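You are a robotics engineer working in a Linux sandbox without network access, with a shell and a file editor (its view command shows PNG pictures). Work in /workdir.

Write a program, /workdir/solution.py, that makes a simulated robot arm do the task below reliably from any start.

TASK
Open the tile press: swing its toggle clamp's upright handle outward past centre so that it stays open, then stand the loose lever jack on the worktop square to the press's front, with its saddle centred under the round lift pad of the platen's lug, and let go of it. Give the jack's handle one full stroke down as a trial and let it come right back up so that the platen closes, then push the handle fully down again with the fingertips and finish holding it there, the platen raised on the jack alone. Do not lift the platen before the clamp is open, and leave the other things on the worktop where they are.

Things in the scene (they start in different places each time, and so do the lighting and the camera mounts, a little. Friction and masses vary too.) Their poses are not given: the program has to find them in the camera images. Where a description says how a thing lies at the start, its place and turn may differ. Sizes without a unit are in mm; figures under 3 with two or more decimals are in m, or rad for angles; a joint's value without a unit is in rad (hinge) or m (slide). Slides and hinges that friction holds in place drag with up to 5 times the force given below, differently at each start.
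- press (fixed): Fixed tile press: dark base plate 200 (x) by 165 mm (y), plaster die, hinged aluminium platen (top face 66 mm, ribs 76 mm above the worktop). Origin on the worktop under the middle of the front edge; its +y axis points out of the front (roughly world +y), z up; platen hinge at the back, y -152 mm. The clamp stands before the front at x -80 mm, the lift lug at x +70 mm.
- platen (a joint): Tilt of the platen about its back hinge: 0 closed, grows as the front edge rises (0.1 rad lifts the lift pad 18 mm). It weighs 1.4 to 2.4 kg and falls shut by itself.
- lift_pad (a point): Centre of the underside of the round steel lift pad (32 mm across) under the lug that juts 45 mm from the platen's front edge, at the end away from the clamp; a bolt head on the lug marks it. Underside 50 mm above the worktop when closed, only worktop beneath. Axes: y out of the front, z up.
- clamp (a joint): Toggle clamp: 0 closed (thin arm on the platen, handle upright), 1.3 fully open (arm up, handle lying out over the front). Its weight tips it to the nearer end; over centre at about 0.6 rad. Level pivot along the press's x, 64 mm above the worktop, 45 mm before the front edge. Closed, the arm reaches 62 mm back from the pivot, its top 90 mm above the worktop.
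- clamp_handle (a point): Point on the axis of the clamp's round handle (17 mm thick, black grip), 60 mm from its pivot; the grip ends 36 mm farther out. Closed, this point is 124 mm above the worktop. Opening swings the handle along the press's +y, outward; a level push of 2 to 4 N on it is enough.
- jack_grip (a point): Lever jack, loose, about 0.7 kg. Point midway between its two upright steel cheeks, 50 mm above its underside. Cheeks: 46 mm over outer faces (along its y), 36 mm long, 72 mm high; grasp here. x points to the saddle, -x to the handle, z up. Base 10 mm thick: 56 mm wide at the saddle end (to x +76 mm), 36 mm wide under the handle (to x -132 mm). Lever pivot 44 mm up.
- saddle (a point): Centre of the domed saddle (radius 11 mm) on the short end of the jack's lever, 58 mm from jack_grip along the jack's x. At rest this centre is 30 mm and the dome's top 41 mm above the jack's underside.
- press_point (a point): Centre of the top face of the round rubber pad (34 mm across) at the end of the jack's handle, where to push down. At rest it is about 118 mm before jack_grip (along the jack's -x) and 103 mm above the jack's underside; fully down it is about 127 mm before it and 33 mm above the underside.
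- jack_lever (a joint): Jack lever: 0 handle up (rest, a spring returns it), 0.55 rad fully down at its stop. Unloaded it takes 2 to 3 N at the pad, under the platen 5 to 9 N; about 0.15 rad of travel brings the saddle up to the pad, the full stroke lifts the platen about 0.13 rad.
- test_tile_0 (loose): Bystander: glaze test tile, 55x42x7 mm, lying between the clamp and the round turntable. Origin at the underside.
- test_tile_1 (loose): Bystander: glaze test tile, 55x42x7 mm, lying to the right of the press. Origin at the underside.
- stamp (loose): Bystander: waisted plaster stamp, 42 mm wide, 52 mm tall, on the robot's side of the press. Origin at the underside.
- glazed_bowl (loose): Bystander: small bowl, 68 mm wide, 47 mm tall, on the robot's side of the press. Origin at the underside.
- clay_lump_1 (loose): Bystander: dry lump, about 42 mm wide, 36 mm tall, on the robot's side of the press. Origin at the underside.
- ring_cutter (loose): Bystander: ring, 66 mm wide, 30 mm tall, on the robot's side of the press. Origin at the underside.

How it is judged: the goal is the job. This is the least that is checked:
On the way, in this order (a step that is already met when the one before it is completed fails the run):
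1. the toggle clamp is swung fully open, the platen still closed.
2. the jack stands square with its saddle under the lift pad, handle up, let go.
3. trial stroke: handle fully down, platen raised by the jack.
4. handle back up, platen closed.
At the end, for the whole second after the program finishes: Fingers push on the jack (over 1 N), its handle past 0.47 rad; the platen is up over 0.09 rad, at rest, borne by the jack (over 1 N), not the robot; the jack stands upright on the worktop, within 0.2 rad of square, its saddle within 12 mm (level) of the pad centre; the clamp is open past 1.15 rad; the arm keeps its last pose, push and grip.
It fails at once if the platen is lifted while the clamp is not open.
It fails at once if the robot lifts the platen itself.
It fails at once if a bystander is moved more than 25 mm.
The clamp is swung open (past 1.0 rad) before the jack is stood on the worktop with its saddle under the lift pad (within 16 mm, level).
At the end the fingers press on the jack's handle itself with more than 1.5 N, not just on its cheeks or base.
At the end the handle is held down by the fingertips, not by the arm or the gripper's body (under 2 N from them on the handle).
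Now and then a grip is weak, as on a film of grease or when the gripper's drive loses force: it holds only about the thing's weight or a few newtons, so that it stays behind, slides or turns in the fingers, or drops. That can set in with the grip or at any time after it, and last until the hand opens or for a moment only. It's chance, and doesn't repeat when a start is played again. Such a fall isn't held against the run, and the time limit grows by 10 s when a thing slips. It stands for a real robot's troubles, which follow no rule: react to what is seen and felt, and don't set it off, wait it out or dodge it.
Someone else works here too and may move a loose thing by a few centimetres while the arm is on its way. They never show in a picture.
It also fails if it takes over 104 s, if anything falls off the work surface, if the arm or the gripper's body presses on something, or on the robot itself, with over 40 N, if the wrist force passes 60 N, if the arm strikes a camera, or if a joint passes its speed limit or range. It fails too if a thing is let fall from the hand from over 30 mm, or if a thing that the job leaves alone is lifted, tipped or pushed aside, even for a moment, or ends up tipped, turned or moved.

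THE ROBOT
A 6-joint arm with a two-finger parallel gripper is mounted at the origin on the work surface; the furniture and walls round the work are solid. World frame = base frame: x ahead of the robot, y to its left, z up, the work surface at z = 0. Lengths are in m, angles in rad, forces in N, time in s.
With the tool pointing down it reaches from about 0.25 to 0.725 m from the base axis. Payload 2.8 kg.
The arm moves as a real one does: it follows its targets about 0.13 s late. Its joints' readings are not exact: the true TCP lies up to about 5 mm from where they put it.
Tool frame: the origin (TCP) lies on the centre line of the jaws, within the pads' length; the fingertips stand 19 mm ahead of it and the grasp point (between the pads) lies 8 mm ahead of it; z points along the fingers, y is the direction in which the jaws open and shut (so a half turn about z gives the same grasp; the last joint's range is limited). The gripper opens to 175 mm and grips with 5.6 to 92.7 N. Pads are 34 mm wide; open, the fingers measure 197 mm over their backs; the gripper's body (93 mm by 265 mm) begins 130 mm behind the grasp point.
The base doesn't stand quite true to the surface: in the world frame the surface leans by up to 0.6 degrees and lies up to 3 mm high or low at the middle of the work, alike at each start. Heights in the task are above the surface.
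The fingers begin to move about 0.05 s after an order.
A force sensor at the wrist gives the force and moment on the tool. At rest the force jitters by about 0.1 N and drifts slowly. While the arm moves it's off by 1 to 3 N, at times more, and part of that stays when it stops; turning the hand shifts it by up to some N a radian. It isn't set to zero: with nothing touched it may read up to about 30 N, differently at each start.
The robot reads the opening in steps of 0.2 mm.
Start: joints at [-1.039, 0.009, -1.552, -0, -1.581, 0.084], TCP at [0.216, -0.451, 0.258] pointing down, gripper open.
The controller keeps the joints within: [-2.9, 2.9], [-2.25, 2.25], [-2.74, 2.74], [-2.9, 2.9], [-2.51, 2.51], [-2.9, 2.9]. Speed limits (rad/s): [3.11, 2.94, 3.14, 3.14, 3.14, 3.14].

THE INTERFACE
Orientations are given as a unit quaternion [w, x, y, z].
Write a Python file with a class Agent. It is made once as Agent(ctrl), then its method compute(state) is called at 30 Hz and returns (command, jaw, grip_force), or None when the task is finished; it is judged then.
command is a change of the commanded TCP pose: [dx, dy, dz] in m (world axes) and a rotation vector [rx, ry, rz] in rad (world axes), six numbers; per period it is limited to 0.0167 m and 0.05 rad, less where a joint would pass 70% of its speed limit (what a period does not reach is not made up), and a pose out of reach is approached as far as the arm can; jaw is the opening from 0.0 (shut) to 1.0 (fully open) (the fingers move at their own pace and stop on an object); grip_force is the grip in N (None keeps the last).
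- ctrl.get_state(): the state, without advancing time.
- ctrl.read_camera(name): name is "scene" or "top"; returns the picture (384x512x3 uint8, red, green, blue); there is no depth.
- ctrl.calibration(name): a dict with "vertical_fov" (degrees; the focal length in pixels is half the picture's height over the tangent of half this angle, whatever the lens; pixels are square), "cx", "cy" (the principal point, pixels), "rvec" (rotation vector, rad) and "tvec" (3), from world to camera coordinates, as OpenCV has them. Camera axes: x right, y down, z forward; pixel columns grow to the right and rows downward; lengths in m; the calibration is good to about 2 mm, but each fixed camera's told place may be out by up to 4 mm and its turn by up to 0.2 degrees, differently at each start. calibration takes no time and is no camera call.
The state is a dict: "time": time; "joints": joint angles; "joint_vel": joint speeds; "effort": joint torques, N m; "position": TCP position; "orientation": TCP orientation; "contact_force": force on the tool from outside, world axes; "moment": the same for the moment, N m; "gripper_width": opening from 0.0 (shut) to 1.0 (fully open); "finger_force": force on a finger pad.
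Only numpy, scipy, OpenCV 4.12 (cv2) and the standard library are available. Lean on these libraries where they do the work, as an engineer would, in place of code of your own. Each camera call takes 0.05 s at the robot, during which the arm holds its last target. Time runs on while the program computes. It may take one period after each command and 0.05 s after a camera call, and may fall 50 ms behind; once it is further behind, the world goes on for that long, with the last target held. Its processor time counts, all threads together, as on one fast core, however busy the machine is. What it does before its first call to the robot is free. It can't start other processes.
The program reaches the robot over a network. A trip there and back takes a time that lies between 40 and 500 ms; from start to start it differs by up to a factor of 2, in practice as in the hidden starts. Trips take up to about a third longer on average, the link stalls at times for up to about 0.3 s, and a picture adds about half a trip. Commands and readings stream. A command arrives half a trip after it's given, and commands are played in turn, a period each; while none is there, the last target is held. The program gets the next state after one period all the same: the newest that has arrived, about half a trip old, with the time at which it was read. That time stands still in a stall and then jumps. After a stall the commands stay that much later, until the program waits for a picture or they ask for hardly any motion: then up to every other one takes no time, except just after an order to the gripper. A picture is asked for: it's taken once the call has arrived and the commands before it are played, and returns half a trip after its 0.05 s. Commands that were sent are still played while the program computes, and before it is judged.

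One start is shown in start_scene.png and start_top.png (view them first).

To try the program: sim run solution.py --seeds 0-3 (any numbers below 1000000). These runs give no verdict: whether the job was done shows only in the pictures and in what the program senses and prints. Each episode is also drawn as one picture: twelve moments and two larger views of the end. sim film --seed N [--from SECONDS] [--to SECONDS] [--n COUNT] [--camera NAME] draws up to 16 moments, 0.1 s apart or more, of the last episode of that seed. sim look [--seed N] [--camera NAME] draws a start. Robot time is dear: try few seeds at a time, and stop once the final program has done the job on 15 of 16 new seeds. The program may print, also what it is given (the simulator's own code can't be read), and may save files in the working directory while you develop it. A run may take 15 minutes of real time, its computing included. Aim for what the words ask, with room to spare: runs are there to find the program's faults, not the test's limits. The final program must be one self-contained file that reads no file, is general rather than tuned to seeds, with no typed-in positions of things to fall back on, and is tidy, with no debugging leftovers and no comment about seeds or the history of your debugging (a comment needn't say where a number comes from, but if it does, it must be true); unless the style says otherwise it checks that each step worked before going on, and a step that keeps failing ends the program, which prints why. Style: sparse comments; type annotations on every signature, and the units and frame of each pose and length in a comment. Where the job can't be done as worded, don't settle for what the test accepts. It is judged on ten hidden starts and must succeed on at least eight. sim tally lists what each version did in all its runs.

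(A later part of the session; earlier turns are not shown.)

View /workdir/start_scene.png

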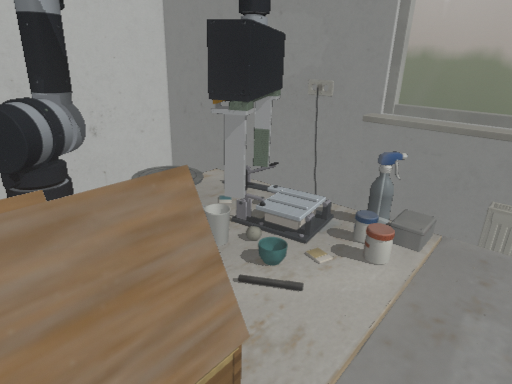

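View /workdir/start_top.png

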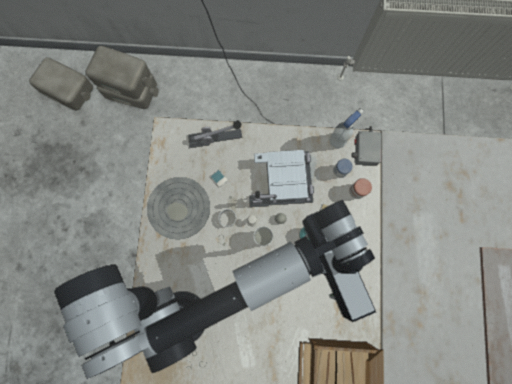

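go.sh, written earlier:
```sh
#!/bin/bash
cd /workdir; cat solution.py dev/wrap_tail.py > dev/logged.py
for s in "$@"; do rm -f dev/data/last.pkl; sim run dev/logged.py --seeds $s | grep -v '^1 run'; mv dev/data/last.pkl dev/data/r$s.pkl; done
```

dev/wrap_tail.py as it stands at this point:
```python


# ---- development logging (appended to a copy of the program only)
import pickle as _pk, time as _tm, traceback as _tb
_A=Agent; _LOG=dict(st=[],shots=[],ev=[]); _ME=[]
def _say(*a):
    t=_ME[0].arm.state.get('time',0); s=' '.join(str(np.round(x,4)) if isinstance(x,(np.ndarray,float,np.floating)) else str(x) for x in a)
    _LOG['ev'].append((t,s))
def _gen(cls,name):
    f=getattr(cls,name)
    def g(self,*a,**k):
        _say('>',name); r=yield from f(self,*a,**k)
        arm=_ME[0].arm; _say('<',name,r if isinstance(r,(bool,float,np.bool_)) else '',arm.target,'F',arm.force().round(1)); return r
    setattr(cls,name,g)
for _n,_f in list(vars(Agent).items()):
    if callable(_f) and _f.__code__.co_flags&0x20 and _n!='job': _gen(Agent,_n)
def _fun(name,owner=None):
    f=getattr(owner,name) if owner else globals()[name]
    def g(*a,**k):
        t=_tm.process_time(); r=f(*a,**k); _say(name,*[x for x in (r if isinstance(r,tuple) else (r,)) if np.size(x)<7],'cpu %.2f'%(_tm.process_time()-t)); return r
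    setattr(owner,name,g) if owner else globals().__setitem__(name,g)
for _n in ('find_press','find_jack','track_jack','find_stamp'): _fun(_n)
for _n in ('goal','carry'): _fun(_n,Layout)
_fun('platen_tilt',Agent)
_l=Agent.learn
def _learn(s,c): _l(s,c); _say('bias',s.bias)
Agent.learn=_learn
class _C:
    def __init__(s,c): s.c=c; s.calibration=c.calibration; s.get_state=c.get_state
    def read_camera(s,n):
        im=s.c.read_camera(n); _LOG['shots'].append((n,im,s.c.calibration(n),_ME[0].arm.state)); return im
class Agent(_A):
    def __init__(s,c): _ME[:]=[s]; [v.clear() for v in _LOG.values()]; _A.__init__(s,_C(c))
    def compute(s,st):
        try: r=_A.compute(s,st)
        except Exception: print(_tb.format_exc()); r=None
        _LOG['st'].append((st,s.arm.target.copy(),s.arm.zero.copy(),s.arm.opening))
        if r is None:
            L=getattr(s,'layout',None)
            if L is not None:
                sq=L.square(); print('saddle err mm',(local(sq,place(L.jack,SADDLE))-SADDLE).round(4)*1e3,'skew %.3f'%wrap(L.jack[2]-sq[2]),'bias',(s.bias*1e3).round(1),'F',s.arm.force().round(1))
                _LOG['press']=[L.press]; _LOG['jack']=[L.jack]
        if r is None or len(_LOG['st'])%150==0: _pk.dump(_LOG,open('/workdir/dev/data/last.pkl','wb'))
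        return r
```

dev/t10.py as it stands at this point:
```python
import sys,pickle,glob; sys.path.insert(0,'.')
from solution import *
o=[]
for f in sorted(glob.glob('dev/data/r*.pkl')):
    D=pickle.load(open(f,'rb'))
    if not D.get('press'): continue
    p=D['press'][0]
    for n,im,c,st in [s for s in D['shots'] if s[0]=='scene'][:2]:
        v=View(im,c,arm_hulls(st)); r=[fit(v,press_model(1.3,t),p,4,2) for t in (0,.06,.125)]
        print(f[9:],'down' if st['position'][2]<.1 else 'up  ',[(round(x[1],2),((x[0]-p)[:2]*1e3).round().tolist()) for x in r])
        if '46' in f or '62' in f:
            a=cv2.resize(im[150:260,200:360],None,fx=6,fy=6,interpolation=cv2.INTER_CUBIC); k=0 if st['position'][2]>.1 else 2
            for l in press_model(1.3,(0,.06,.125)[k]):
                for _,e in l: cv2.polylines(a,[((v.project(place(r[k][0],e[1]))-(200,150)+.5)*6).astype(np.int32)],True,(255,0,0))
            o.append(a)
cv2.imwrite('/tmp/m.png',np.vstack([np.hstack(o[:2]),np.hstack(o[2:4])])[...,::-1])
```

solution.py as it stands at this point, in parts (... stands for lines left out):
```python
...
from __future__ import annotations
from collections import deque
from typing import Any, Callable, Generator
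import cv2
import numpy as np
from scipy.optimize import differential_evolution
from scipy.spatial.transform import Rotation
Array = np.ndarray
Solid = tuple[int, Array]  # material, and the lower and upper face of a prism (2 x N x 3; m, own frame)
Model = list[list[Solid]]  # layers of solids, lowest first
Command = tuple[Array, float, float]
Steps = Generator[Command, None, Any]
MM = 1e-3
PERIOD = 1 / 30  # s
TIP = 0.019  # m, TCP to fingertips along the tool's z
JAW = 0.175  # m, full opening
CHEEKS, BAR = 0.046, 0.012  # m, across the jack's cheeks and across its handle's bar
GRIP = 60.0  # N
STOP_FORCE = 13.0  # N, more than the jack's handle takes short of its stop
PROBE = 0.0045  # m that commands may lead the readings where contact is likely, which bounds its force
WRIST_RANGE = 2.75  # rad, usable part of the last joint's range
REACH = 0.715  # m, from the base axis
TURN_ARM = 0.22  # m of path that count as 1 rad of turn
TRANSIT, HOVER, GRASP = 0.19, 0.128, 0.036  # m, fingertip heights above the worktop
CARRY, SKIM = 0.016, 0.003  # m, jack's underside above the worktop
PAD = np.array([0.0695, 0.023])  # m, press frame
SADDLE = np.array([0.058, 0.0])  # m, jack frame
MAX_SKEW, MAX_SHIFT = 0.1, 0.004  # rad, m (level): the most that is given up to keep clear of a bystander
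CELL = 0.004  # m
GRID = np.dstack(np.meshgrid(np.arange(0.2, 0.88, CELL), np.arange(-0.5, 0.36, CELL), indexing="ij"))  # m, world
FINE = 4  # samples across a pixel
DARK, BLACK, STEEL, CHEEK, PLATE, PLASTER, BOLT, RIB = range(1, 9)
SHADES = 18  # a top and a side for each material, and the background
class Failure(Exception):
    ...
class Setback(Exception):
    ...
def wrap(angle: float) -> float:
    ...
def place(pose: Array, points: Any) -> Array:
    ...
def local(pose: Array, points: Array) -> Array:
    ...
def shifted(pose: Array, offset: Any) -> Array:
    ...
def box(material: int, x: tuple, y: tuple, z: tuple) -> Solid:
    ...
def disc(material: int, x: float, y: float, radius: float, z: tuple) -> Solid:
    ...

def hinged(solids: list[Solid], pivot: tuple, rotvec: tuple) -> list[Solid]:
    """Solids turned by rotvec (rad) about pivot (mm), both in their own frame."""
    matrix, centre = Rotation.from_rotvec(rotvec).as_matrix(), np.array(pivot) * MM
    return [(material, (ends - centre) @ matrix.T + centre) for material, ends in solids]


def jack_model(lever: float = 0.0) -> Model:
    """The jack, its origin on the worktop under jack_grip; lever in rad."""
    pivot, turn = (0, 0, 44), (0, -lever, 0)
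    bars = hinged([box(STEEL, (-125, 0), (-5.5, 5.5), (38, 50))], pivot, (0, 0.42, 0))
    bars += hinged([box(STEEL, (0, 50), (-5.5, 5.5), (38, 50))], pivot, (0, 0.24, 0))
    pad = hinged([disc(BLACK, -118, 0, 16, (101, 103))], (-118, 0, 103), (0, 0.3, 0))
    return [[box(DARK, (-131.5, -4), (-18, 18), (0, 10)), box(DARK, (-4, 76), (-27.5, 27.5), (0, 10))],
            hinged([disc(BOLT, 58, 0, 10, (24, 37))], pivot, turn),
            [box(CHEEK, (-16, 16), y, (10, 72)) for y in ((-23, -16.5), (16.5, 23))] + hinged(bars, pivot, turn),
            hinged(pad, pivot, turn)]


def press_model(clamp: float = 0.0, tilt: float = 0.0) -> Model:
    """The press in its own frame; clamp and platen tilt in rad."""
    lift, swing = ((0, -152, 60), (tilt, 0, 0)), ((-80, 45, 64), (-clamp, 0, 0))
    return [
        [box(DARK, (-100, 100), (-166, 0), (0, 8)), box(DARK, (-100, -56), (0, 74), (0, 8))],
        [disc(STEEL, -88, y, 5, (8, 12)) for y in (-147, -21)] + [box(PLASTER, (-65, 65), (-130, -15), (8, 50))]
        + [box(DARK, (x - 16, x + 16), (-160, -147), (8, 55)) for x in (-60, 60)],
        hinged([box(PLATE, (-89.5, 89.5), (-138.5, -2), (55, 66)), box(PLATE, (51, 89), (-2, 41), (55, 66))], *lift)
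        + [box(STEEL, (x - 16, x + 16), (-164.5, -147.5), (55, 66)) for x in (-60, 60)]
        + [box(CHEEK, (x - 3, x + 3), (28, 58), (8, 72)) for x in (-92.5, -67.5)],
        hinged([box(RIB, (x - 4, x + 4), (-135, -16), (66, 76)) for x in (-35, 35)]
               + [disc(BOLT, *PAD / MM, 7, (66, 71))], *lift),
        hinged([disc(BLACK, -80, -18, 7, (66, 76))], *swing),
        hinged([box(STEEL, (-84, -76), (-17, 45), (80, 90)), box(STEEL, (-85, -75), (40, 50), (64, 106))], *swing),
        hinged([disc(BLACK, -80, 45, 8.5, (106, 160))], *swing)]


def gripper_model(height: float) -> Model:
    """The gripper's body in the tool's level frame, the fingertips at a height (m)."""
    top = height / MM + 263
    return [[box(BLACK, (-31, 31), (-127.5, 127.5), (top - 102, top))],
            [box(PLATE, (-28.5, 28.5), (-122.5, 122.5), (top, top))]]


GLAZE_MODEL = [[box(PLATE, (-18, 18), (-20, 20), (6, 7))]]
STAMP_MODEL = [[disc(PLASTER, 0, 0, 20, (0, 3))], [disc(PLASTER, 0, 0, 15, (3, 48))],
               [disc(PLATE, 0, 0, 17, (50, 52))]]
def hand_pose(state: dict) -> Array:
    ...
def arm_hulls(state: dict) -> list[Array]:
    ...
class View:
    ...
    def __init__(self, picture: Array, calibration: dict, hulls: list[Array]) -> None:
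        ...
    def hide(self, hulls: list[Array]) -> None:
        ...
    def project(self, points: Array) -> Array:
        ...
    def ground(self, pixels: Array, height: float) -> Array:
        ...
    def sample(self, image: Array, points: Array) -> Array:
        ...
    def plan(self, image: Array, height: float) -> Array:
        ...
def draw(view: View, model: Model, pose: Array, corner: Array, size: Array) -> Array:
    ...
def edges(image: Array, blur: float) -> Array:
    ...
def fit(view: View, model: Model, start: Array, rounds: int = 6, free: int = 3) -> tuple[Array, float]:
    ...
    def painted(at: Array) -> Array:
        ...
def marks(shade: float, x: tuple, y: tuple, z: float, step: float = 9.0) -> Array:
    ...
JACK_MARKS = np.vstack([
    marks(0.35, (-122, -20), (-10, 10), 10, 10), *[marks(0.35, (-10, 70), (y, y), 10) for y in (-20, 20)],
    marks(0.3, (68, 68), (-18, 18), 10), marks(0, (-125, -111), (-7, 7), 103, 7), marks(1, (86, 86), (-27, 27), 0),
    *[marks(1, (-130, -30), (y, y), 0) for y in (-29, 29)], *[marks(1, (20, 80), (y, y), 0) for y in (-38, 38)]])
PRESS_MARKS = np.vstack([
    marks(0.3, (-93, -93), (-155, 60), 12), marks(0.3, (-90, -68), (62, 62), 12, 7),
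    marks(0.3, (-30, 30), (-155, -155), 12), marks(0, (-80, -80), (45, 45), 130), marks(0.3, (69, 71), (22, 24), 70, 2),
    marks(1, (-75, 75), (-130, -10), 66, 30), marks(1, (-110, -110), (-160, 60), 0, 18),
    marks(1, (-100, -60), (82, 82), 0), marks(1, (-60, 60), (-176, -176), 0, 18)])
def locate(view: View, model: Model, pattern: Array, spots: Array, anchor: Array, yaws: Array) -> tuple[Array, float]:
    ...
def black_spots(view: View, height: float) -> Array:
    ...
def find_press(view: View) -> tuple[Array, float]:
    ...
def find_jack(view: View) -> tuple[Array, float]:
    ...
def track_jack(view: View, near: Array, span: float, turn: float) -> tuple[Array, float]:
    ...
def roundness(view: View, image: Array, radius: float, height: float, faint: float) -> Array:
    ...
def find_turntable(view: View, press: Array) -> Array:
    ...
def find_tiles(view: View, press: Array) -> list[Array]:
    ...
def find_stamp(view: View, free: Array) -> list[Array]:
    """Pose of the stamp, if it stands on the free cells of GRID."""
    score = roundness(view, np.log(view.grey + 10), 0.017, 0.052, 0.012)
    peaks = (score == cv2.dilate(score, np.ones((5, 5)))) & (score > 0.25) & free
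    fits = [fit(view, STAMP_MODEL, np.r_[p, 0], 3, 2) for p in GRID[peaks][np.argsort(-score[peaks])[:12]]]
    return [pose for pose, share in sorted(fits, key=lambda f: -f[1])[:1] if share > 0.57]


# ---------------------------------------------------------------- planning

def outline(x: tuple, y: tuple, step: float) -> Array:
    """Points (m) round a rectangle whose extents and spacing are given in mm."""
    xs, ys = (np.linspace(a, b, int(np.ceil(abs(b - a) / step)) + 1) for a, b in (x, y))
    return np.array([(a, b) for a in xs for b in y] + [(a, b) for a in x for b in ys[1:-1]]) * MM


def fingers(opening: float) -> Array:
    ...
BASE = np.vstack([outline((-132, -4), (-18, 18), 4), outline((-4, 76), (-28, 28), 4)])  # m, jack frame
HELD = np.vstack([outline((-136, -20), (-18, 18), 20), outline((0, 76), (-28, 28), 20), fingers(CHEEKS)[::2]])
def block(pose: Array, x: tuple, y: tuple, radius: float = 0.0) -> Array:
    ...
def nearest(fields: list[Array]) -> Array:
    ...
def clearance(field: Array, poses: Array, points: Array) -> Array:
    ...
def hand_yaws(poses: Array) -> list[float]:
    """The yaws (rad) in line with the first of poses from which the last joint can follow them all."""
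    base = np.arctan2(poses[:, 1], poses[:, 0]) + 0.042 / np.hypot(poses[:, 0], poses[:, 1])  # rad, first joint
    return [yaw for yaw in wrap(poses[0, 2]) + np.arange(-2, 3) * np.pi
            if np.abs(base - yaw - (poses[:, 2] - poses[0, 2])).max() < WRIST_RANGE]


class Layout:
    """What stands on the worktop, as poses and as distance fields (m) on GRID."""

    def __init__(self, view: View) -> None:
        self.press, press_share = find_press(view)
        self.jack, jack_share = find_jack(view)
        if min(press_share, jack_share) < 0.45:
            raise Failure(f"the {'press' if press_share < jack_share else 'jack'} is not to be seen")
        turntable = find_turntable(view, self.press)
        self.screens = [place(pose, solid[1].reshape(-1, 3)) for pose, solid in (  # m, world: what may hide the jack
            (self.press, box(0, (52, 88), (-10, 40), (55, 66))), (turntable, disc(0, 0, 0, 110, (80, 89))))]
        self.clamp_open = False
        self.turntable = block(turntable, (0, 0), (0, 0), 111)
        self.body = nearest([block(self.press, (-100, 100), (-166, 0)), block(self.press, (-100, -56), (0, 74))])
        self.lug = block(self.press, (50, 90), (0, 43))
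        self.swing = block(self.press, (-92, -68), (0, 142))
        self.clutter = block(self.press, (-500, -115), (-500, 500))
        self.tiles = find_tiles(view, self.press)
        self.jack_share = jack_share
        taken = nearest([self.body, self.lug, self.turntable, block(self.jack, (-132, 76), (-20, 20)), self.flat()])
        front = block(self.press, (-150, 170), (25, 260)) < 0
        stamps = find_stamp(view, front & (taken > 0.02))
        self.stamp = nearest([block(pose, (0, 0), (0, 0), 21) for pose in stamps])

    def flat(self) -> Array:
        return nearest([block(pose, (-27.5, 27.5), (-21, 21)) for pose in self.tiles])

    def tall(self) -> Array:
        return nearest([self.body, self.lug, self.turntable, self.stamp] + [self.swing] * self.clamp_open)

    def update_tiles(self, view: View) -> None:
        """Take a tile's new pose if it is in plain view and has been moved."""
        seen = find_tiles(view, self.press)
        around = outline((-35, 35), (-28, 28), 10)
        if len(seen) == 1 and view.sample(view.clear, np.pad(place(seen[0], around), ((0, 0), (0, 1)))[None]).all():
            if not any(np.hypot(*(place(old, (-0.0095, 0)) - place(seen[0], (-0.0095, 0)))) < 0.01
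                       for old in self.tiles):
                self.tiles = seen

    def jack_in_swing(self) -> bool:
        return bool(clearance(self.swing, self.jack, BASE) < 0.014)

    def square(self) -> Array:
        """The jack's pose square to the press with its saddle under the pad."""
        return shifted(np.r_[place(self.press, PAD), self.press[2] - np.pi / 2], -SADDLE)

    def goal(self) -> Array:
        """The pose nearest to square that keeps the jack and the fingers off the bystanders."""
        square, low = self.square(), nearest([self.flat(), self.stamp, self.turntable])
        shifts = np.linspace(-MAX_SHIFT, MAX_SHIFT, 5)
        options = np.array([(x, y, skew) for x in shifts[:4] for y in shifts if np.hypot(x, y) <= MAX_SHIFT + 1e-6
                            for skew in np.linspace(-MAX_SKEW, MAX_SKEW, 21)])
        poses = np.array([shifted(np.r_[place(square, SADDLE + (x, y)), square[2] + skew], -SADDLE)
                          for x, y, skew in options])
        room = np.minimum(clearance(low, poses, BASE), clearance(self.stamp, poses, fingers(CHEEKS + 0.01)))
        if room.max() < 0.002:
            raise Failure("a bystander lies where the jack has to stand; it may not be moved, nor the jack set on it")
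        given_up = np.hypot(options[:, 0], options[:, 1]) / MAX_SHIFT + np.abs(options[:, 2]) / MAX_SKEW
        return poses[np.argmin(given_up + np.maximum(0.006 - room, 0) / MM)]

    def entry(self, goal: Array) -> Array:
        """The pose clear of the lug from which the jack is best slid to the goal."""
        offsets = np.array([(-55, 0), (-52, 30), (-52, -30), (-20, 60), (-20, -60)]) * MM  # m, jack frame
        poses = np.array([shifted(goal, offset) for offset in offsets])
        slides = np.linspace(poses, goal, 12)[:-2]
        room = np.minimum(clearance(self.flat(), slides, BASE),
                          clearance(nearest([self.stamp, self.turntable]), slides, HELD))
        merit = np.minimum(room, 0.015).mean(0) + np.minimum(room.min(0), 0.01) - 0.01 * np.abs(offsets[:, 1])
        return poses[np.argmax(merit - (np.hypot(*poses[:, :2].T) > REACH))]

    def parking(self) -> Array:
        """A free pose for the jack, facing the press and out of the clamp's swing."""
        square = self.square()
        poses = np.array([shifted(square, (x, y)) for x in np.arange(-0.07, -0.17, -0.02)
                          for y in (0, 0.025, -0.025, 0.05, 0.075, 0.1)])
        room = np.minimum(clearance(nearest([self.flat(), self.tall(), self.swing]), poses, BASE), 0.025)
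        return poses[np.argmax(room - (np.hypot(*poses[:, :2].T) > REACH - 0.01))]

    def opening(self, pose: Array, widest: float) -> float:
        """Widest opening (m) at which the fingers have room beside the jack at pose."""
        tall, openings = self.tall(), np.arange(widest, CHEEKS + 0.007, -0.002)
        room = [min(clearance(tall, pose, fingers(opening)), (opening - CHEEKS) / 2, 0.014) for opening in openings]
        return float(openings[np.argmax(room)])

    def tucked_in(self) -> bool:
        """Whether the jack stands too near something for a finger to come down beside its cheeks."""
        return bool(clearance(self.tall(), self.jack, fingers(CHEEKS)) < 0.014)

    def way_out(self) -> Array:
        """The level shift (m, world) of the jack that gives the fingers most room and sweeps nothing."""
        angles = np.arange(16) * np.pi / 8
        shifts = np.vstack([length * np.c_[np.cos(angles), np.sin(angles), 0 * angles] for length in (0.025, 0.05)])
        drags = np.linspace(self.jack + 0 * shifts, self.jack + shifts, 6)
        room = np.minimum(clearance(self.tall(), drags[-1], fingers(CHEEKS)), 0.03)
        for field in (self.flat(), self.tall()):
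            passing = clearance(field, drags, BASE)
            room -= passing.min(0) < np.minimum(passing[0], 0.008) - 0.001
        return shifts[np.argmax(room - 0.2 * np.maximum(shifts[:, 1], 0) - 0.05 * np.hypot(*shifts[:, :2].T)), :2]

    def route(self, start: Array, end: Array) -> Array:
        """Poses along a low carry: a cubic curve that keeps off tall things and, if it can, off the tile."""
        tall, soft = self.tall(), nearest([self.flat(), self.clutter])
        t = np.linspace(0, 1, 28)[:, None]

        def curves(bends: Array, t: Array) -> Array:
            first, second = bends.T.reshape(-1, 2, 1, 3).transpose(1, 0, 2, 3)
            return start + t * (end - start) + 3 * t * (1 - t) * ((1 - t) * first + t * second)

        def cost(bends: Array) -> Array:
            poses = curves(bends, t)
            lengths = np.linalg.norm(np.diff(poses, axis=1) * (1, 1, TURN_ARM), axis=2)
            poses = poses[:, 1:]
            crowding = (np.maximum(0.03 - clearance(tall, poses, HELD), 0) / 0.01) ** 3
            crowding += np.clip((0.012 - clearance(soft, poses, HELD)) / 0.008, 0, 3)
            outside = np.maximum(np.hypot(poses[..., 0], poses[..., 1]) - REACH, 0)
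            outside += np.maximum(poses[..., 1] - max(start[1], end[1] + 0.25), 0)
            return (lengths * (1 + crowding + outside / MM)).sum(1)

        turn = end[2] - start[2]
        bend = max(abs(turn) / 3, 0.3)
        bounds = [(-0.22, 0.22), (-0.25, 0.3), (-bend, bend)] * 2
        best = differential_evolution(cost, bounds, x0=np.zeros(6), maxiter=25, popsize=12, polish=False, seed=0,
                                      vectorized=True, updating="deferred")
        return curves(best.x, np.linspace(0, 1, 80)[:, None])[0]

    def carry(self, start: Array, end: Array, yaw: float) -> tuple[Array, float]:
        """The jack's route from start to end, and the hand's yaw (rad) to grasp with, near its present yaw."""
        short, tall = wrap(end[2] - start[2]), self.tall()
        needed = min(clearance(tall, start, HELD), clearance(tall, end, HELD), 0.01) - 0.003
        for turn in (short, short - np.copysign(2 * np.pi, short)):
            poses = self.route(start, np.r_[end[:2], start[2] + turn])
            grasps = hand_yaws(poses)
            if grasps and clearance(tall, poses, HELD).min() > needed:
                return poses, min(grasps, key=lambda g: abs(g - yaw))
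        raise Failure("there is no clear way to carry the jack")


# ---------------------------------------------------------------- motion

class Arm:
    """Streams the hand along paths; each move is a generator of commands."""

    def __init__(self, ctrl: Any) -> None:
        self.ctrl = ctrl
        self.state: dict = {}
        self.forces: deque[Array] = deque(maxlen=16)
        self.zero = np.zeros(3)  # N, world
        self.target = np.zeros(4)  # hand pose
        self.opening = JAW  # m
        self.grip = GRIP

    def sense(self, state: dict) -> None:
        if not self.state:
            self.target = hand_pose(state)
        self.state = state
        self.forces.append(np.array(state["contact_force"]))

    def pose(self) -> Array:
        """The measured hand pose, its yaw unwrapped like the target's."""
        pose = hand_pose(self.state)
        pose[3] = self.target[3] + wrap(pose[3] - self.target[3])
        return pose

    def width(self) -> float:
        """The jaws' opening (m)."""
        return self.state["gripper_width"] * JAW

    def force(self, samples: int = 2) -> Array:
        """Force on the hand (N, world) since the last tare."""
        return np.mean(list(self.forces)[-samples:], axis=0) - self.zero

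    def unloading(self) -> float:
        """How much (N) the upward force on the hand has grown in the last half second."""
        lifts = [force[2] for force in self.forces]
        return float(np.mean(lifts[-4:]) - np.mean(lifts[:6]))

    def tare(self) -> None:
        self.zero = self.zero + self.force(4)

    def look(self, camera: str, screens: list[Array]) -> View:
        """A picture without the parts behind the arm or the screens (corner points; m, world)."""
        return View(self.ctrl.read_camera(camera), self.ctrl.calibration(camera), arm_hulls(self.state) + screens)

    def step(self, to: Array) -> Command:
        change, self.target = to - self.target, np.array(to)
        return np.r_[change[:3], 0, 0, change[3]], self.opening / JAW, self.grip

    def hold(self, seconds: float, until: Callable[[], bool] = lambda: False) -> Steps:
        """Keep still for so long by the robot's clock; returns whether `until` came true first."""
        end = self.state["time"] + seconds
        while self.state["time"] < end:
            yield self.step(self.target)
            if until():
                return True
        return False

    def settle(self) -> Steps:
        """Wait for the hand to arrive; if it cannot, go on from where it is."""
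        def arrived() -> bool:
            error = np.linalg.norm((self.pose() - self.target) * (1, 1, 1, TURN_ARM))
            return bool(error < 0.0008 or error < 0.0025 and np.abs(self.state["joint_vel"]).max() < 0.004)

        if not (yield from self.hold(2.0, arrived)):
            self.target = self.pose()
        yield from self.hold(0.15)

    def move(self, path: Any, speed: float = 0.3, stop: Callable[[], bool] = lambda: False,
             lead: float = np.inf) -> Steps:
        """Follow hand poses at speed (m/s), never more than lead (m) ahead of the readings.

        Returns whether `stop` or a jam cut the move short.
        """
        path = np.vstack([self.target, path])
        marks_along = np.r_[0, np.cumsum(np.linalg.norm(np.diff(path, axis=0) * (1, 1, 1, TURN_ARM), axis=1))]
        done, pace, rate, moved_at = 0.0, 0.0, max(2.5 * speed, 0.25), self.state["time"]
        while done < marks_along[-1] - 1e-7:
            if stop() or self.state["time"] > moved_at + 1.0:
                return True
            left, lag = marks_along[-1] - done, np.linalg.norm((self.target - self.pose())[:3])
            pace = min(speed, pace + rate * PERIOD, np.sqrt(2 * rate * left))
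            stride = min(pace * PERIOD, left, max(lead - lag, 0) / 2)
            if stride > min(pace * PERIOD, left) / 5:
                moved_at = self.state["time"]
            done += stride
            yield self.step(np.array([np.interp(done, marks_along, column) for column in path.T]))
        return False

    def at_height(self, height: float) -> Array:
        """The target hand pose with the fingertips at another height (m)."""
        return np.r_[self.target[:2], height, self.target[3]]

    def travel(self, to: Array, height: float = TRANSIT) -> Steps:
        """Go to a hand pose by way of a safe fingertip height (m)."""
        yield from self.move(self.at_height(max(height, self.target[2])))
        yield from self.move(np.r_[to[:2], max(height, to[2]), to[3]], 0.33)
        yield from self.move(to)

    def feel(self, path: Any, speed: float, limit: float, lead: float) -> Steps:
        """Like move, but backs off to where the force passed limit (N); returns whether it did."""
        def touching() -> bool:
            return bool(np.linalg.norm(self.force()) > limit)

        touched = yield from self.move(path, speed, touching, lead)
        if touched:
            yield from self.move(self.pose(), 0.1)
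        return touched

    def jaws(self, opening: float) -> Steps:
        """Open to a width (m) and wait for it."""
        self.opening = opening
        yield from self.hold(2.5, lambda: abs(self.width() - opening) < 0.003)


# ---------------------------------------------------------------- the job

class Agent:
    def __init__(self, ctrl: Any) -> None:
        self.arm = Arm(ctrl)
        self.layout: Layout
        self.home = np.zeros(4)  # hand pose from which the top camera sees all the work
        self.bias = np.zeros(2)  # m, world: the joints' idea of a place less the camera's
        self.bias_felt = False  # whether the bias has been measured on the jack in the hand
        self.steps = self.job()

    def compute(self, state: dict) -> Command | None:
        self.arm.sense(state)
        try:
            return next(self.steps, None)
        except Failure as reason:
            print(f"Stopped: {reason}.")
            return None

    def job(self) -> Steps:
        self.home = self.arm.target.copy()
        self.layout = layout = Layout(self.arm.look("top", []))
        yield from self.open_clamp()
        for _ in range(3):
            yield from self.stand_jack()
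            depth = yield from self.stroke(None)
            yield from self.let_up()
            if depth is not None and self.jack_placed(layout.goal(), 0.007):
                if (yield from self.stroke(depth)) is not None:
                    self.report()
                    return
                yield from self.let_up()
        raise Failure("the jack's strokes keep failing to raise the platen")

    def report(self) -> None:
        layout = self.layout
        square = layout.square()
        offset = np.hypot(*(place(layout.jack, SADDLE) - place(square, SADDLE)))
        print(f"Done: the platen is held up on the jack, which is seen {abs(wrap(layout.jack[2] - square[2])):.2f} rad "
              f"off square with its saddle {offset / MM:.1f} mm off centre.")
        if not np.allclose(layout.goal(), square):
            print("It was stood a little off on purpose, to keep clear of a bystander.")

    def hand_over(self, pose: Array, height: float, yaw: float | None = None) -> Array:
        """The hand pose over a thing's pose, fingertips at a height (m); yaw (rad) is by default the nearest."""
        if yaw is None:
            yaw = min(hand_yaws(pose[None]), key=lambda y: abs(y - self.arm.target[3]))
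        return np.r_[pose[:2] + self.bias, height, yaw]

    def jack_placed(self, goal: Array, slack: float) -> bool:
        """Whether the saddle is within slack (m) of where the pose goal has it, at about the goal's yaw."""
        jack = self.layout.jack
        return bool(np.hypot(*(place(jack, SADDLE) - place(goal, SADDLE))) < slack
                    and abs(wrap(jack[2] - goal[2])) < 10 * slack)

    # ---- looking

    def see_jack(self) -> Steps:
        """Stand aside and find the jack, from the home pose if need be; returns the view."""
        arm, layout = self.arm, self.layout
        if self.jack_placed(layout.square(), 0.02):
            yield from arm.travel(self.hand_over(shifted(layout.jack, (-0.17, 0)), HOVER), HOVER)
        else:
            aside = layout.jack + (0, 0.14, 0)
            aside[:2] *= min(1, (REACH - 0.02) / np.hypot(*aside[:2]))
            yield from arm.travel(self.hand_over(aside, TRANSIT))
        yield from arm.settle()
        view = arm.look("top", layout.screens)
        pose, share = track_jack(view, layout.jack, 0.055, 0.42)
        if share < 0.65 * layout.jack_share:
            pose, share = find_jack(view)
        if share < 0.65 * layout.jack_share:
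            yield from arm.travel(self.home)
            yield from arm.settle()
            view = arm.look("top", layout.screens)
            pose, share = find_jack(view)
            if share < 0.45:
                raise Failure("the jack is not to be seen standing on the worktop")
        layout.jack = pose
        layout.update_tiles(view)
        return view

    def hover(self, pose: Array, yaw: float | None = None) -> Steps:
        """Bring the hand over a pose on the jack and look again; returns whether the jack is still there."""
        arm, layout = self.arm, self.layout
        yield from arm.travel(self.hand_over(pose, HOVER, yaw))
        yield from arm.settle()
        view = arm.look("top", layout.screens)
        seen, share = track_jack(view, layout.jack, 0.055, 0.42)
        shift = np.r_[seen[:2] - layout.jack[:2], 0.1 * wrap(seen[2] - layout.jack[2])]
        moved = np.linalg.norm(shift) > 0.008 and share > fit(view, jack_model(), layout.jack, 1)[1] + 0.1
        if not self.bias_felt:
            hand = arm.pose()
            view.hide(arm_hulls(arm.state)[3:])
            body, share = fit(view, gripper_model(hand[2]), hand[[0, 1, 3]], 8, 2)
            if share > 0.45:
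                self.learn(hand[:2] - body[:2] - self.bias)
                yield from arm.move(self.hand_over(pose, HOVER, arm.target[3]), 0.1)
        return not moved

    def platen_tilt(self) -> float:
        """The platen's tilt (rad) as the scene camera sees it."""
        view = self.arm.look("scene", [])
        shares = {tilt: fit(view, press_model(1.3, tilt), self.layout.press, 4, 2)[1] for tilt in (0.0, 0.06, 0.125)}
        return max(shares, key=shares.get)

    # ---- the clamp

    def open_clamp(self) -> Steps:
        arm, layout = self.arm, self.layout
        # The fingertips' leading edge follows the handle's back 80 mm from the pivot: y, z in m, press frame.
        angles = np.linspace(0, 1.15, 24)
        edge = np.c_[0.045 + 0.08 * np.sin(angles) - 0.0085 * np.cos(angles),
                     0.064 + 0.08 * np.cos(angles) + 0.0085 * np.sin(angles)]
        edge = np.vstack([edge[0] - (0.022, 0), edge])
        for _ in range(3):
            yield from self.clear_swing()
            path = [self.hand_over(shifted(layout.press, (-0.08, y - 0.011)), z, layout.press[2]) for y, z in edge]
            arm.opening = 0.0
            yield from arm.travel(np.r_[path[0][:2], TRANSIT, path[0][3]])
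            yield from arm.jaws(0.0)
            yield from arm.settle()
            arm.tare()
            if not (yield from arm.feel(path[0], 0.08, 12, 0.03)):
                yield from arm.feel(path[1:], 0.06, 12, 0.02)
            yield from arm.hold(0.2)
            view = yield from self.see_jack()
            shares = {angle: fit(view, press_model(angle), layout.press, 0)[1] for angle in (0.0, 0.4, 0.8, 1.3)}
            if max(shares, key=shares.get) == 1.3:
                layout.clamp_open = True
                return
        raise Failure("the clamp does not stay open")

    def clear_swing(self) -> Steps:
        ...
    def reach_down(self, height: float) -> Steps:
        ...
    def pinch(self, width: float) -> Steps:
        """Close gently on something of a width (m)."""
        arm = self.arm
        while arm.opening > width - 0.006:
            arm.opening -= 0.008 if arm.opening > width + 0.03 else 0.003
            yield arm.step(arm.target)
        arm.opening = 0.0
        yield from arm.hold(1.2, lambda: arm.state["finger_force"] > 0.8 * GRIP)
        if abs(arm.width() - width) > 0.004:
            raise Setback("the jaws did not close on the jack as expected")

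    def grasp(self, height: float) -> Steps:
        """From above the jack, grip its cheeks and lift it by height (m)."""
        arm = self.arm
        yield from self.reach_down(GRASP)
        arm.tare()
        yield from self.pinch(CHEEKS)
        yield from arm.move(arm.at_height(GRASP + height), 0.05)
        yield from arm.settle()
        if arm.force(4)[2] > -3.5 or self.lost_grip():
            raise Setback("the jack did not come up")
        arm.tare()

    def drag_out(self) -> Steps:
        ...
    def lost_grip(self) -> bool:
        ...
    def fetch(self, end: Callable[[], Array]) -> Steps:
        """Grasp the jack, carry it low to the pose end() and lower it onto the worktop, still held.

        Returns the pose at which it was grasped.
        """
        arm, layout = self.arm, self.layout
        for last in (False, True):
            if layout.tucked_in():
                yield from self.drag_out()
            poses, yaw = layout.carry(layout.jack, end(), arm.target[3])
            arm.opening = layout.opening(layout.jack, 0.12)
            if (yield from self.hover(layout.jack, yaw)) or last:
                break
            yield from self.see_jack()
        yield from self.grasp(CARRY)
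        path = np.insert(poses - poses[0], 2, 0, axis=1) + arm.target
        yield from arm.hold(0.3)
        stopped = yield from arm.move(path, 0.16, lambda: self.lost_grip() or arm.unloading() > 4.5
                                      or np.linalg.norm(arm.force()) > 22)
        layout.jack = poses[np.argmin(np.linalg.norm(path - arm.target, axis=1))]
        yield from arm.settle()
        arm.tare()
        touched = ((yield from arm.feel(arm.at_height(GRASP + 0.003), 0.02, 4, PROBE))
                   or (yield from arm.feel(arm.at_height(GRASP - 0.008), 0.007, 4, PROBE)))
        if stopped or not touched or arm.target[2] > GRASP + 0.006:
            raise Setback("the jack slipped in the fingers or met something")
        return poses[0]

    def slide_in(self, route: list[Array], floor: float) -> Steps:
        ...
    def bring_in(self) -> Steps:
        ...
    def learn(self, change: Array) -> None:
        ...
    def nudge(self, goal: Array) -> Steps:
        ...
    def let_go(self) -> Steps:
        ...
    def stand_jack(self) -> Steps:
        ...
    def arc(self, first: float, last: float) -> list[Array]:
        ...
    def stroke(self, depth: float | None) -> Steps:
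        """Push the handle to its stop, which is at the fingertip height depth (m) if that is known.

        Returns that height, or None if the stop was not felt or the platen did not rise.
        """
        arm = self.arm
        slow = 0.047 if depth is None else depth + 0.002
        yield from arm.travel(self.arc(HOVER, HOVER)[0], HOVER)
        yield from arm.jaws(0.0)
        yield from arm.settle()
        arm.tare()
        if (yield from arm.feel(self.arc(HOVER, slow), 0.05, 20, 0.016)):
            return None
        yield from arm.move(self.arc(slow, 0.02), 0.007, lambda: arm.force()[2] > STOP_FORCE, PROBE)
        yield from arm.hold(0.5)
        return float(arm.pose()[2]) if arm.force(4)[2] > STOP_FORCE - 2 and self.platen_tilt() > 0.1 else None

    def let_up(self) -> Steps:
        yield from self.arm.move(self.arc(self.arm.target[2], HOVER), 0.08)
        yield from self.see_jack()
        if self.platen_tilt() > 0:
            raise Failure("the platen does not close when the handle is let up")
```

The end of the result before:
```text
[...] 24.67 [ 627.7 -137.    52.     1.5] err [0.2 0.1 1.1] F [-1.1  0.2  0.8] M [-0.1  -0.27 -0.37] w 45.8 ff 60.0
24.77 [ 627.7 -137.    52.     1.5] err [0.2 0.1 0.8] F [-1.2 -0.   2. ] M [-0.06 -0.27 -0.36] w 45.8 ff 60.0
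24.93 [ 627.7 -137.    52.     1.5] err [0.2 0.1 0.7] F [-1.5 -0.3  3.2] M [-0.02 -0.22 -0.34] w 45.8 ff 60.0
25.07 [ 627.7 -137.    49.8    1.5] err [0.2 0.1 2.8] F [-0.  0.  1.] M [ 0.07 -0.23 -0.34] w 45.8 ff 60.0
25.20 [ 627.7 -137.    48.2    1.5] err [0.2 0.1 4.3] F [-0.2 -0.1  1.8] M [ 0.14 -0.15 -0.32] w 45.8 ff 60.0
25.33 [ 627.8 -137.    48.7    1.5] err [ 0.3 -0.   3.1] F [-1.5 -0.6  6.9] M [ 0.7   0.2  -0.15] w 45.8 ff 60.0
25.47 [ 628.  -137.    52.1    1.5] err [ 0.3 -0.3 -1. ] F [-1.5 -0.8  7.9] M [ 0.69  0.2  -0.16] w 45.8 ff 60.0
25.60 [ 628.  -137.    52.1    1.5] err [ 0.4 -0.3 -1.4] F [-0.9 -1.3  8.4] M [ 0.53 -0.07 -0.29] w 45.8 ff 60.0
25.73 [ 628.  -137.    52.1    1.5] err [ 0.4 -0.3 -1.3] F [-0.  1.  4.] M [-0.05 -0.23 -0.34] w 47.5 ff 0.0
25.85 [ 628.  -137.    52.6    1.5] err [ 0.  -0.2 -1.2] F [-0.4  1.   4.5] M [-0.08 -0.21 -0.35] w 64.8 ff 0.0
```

```bash
cd /workdir; python3 - <<'E'
s=open('solution.py').read()
def rep(a,b):
    global s
    assert s.count(a)==1,(s.count(a),a); s=s.replace(a,b)
rep('''# ---------------------------------------------------------------- planning
''','''def platen_tilt(closed: View, now: View, press: Array) -> float:
    """The tilt (rad) that best carries the platen's look in a view of it closed into its look now."""
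    x, y = np.meshgrid(np.arange(-85, 86, 3), np.arange(-120, 36, 3))
    top = [(0, np.dstack([x, y, np.full(x.shape, 68)]) * MM)]  # m, press frame
    on_platen = (y < -4) | (x > 54)
    before = closed.sample(edges(closed.grey, 0), place(press, top[0][1]))
    on_platen &= closed.sample(closed.clear, place(press, top[0][1])) > 0
    detail, tilts, likeness = edges(now.grey, 0), np.arange(0, 0.17, 0.01), []
    for tilt in tilts:
        points = place(press, hinged(top, (0, -152, 60), (tilt, 0, 0))[0][1])
        used = on_platen & (now.sample(now.clear, points) > 0)
        likeness.append(np.corrcoef(before[used], now.sample(detail, points)[used])[0, 1])
    return float(tilts[np.argmax(likeness)])


# ---------------------------------------------------------------- planning
''')
a=s.index("    def platen_tilt(self)"); b=s.index("    # ---- the clamp")
s=s[:a]+'''    def tilt(self) -> float:
        """The platen's tilt (rad) as the scene camera sees it."""
        return platen_tilt(self.closed, self.arm.look("scene", []), self.layout.press)

'''+s[b:]
rep("self.platen_tilt() > 0.1 ","self.tilt() > 0.095 ")
rep("self.platen_tilt() > 0:","self.tilt() > 0.025:")
rep('''                layout.clamp_open = True
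''','''                layout.clamp_open = True
                self.closed = arm.look("scene", [])
''')
rep('''        self.layout: Layout
''','''        self.layout: Layout
        self.closed: View  # the scene camera's view of the closed platen
''')
a=s.index("def press_model"); b=s.index("def gripper_model")
s=s[:a]+'''def press_model(clamp: float = 0.0) -> Model:
    """The closed press in its own frame; clamp in rad."""
    swing = (-80, 45, 64), (-clamp, 0, 0)
    return [
        [box(DARK, (-100, 100), (-166, 0), (0, 8)), box(DARK, (-100, -56), (0, 74), (0, 8))],
        [disc(STEEL, -88, y, 5, (8, 12)) for y in (-147, -21)] + [box(PLASTER, (-65, 65), (-130, -15), (8, 50))]
        + [box(DARK, (x - 16, x + 16), (-160, -147), (8, 55)) for x in (-60, 60)],
        [box(PLATE, (-89.5, 89.5), (-138.5, -2), (55, 66)), box(PLATE, (51, 89), (-2, 41), (55, 66))]
        + [box(STEEL, (x - 16, x + 16), (-164.5, -147.5), (55, 66)) for x in (-60, 60)]
        + [box(CHEEK, (x - 3, x + 3), (28, 58), (8, 72)) for x in (-92.5, -67.5)],
        [box(RIB, (x - 4, x + 4), (-135, -16), (66, 76)) for x in (-35, 35)] + [disc(BOLT, *PAD / MM, 7, (66, 71))],
        hinged([disc(BLACK, -80, -18, 7, (66, 76))], *swing),
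        hinged([box(STEEL, (-84, -76), (-17, 45), (80, 90)), box(STEEL, (-85, -75), (40, 50), (64, 106))], *swing),
        hinged([disc(BLACK, -80, 45, 8.5, (106, 160))], *swing)]


'''+s[b:]
a=s.index("def jack_model"); b=s.index("def press_model")
s=s[:a]+'''def jack_model() -> Model:
    """The jack with its handle up, its origin on the worktop under jack_grip."""
    bars = hinged([box(STEEL, (-125, 0), (-5.5, 5.5), (38, 50))], (0, 0, 44), (0, 0.42, 0))
    bars += hinged([box(STEEL, (0, 50), (-5.5, 5.5), (38, 50))], (0, 0, 44), (0, 0.24, 0))
    return [[box(DARK, (-131.5, -4), (-18, 18), (0, 10)), box(DARK, (-4, 76), (-27.5, 27.5), (0, 10))],
            [disc(BOLT, 58, 0, 10, (24, 37))],
            [box(CHEEK, (-16, 16), y, (10, 72)) for y in ((-23, -16.5), (16.5, 23))] + bars,
            hinged([disc(BLACK, -118, 0, 16, (101, 103))], (-118, 0, 103), (0, 0.3, 0))]


'''+s[b:]
rep('''        if stopped or not touched or arm.target[2] > GRASP + 0.006:
''','''        if stopped or not touched or arm.target[2] > GRASP + 0.006:
            # In a light grip a jack that hangs askew rights itself on the worktop instead of dropping.
            arm.grip = 8.0
            yield from arm.feel(arm.at_height(GRASP + 0.002), 0.02, 20, 0.008)
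''')
rep('''        arm = self.arm
        while arm.opening > width''','''        arm = self.arm
        arm.grip = GRIP
        while arm.opening > width''')
rep('''        arm.opening = 0.0

    def stand_jack''','''        arm.opening, arm.grip = 0.0, GRIP

    def stand_jack''')
rep('''        arm.grip = GRIP
        while''','''        while''')
open('solution.py','w').write(s)
w=open('dev/wrap_tail.py').read()
w=w.replace("_fun('platen_tilt',Agent)","_fun('platen_tilt')")
open('dev/wrap_tail.py','w').write(w)
E
cat > dev/t10.py <<'E'
import sys,pickle,glob; sys.path.insert(0,'.')
from solution import *
for f in sorted(glob.glob('dev/data/r*.pkl')):
    D=pickle.load(open(f,'rb'))
    if not D.get('press'): continue
    p=D['press'][0]
    V=[View(im,c,arm_hulls(st)) for n,im,c,st in D['shots'] if n=='scene']
    T=[View(im,c,arm_hulls(st)) for n,im,c,st in D['shots'] if n=='top']
    if len(V)>1: print(f[9:],[round(platen_tilt(V[1],v,p),2) for v in V],end=' ')
    for t in (T[0],T[-1]): print([round(fit(t,press_model(a),p,0)[1],2) for a in (0,.4,.8,1.3)],end=' ')
    print()
E
python3 dev/t10.py; dev/go.sh 46 20 81 92
```

```text
r0.pkl [0.14, 0.0, 0.14] [0.81, 0.71, 0.69, 0.66] [0.73, 0.74, 0.7, 0.78] 
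r23.pkl [0.13, 0.0, 0.13] [0.72, 0.64, 0.62, 0.63] [0.57, 0.59, 0.54, 0.69] 
r24.pkl [0.15, 0.0, 0.15] [0.85, 0.79, 0.77, 0.73] [0.77, 0.72, 0.73, 0.79] 
[0.85, 0.76, 0.75, 0.72] [0.77, 0.77, 0.73, 0.82] 
r4.pkl [0.13, 0.0, 0.13] [0.84, 0.74, 0.73, 0.7] [0.74, 0.72, 0.69, 0.78] 
r44.pkl [0.13, 0.0, 0.13] [0.77, 0.68, 0.66, 0.63] [0.72, 0.69, 0.66, 0.77] 
r46.pkl [0.14, 0.0] [0.72, 0.65, 0.62, 0.61] [0.73, 0.71, 0.72, 0.76] 
r47.pkl [0.14, 0.0, 0.14] [0.86, 0.76, 0.7, 0.69] [0.77, 0.77, 0.73, 0.83] 
r62.pkl [0.14, 0.0, 0.14] [0.83, 0.71, 0.64, 0.62] [0.74, 0.71, 0.72, 0.77] 
seed 46: ran (46.53 s, 1.68 s of it while the program computed)
  peaks (forces smoothed over 0.04 s; joint_speed as a share of its limit): {'wrist_N': 23.45, 'joint_speed': 0.29}
  printed:
    Done: the platen is held up on the jack, which is seen 0.06 rad off square with its saddle 1.8 mm off centre.
    It was stood a little off on purpose, to keep clear of a bystander.
    saddle err mm [-1.7  0.2] skew -0.060 bias [3.3 3.1] F [-4.8 -0.9 22.4]
seed 46 drawn, picture: /workdir/pics/film_22_46.png
seed 20: ran (55.92 s, 2.07 s of it while the program computed)
  peaks (forces smoothed over 0.04 s; joint_speed as a share of its limit): {'wrist_N': 23.38, 'joint_speed': 0.23}; upsets: ['jack was moved 26 mm at 9.0 s']
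  printed:
    Done: the platen is held up on the jack, which is seen 0.01 rad off square with its saddle 1.8 mm off centre.
    saddle err mm [-1.1 -1.4] skew 0.006 bias [6.7 7.4] F [-5.4 -0.4 22.1]
seed 20 drawn, picture: /workdir/pics/film_23_20.png
seed 81: ran (74.71 s, 1.72 s of it while the program computed)
  peaks (forces smoothed over 0.04 s; joint_speed as a share of its limit): {'wrist_N': 25.03, 'joint_speed': 0.48}
  printed:
    Done: the platen is held up on the jack, which is seen 0.00 rad off square with its saddle 3.3 mm off centre.
    saddle err mm [-3.3  0.1] skew 0.001 bias [10.5  2.1] F [-5.1 -1.8 24.5]
seed 81 drawn, picture: /workdir/pics/film_24_81.png
seed 92: ran (52.61 s, 1.56 s of it while the program computed)
  peaks (forces smoothed over 0.04 s; joint_speed as a share of its limit): {'wrist_N': 25.58, 'joint_speed': 0.28}
  printed:
    Done: the platen is held up on the jack, which is seen 0.08 rad off square with its saddle 2.8 mm off centre.
    It was stood a little off on purpose, to keep clear of a bystander.
    saddle err mm [1.  2.7] skew -0.081 bias [6.7 1.8] F [-4.5  2.1 23.3]
seed 92 drawn, picture: /workdir/pics/film_25_92.png
```

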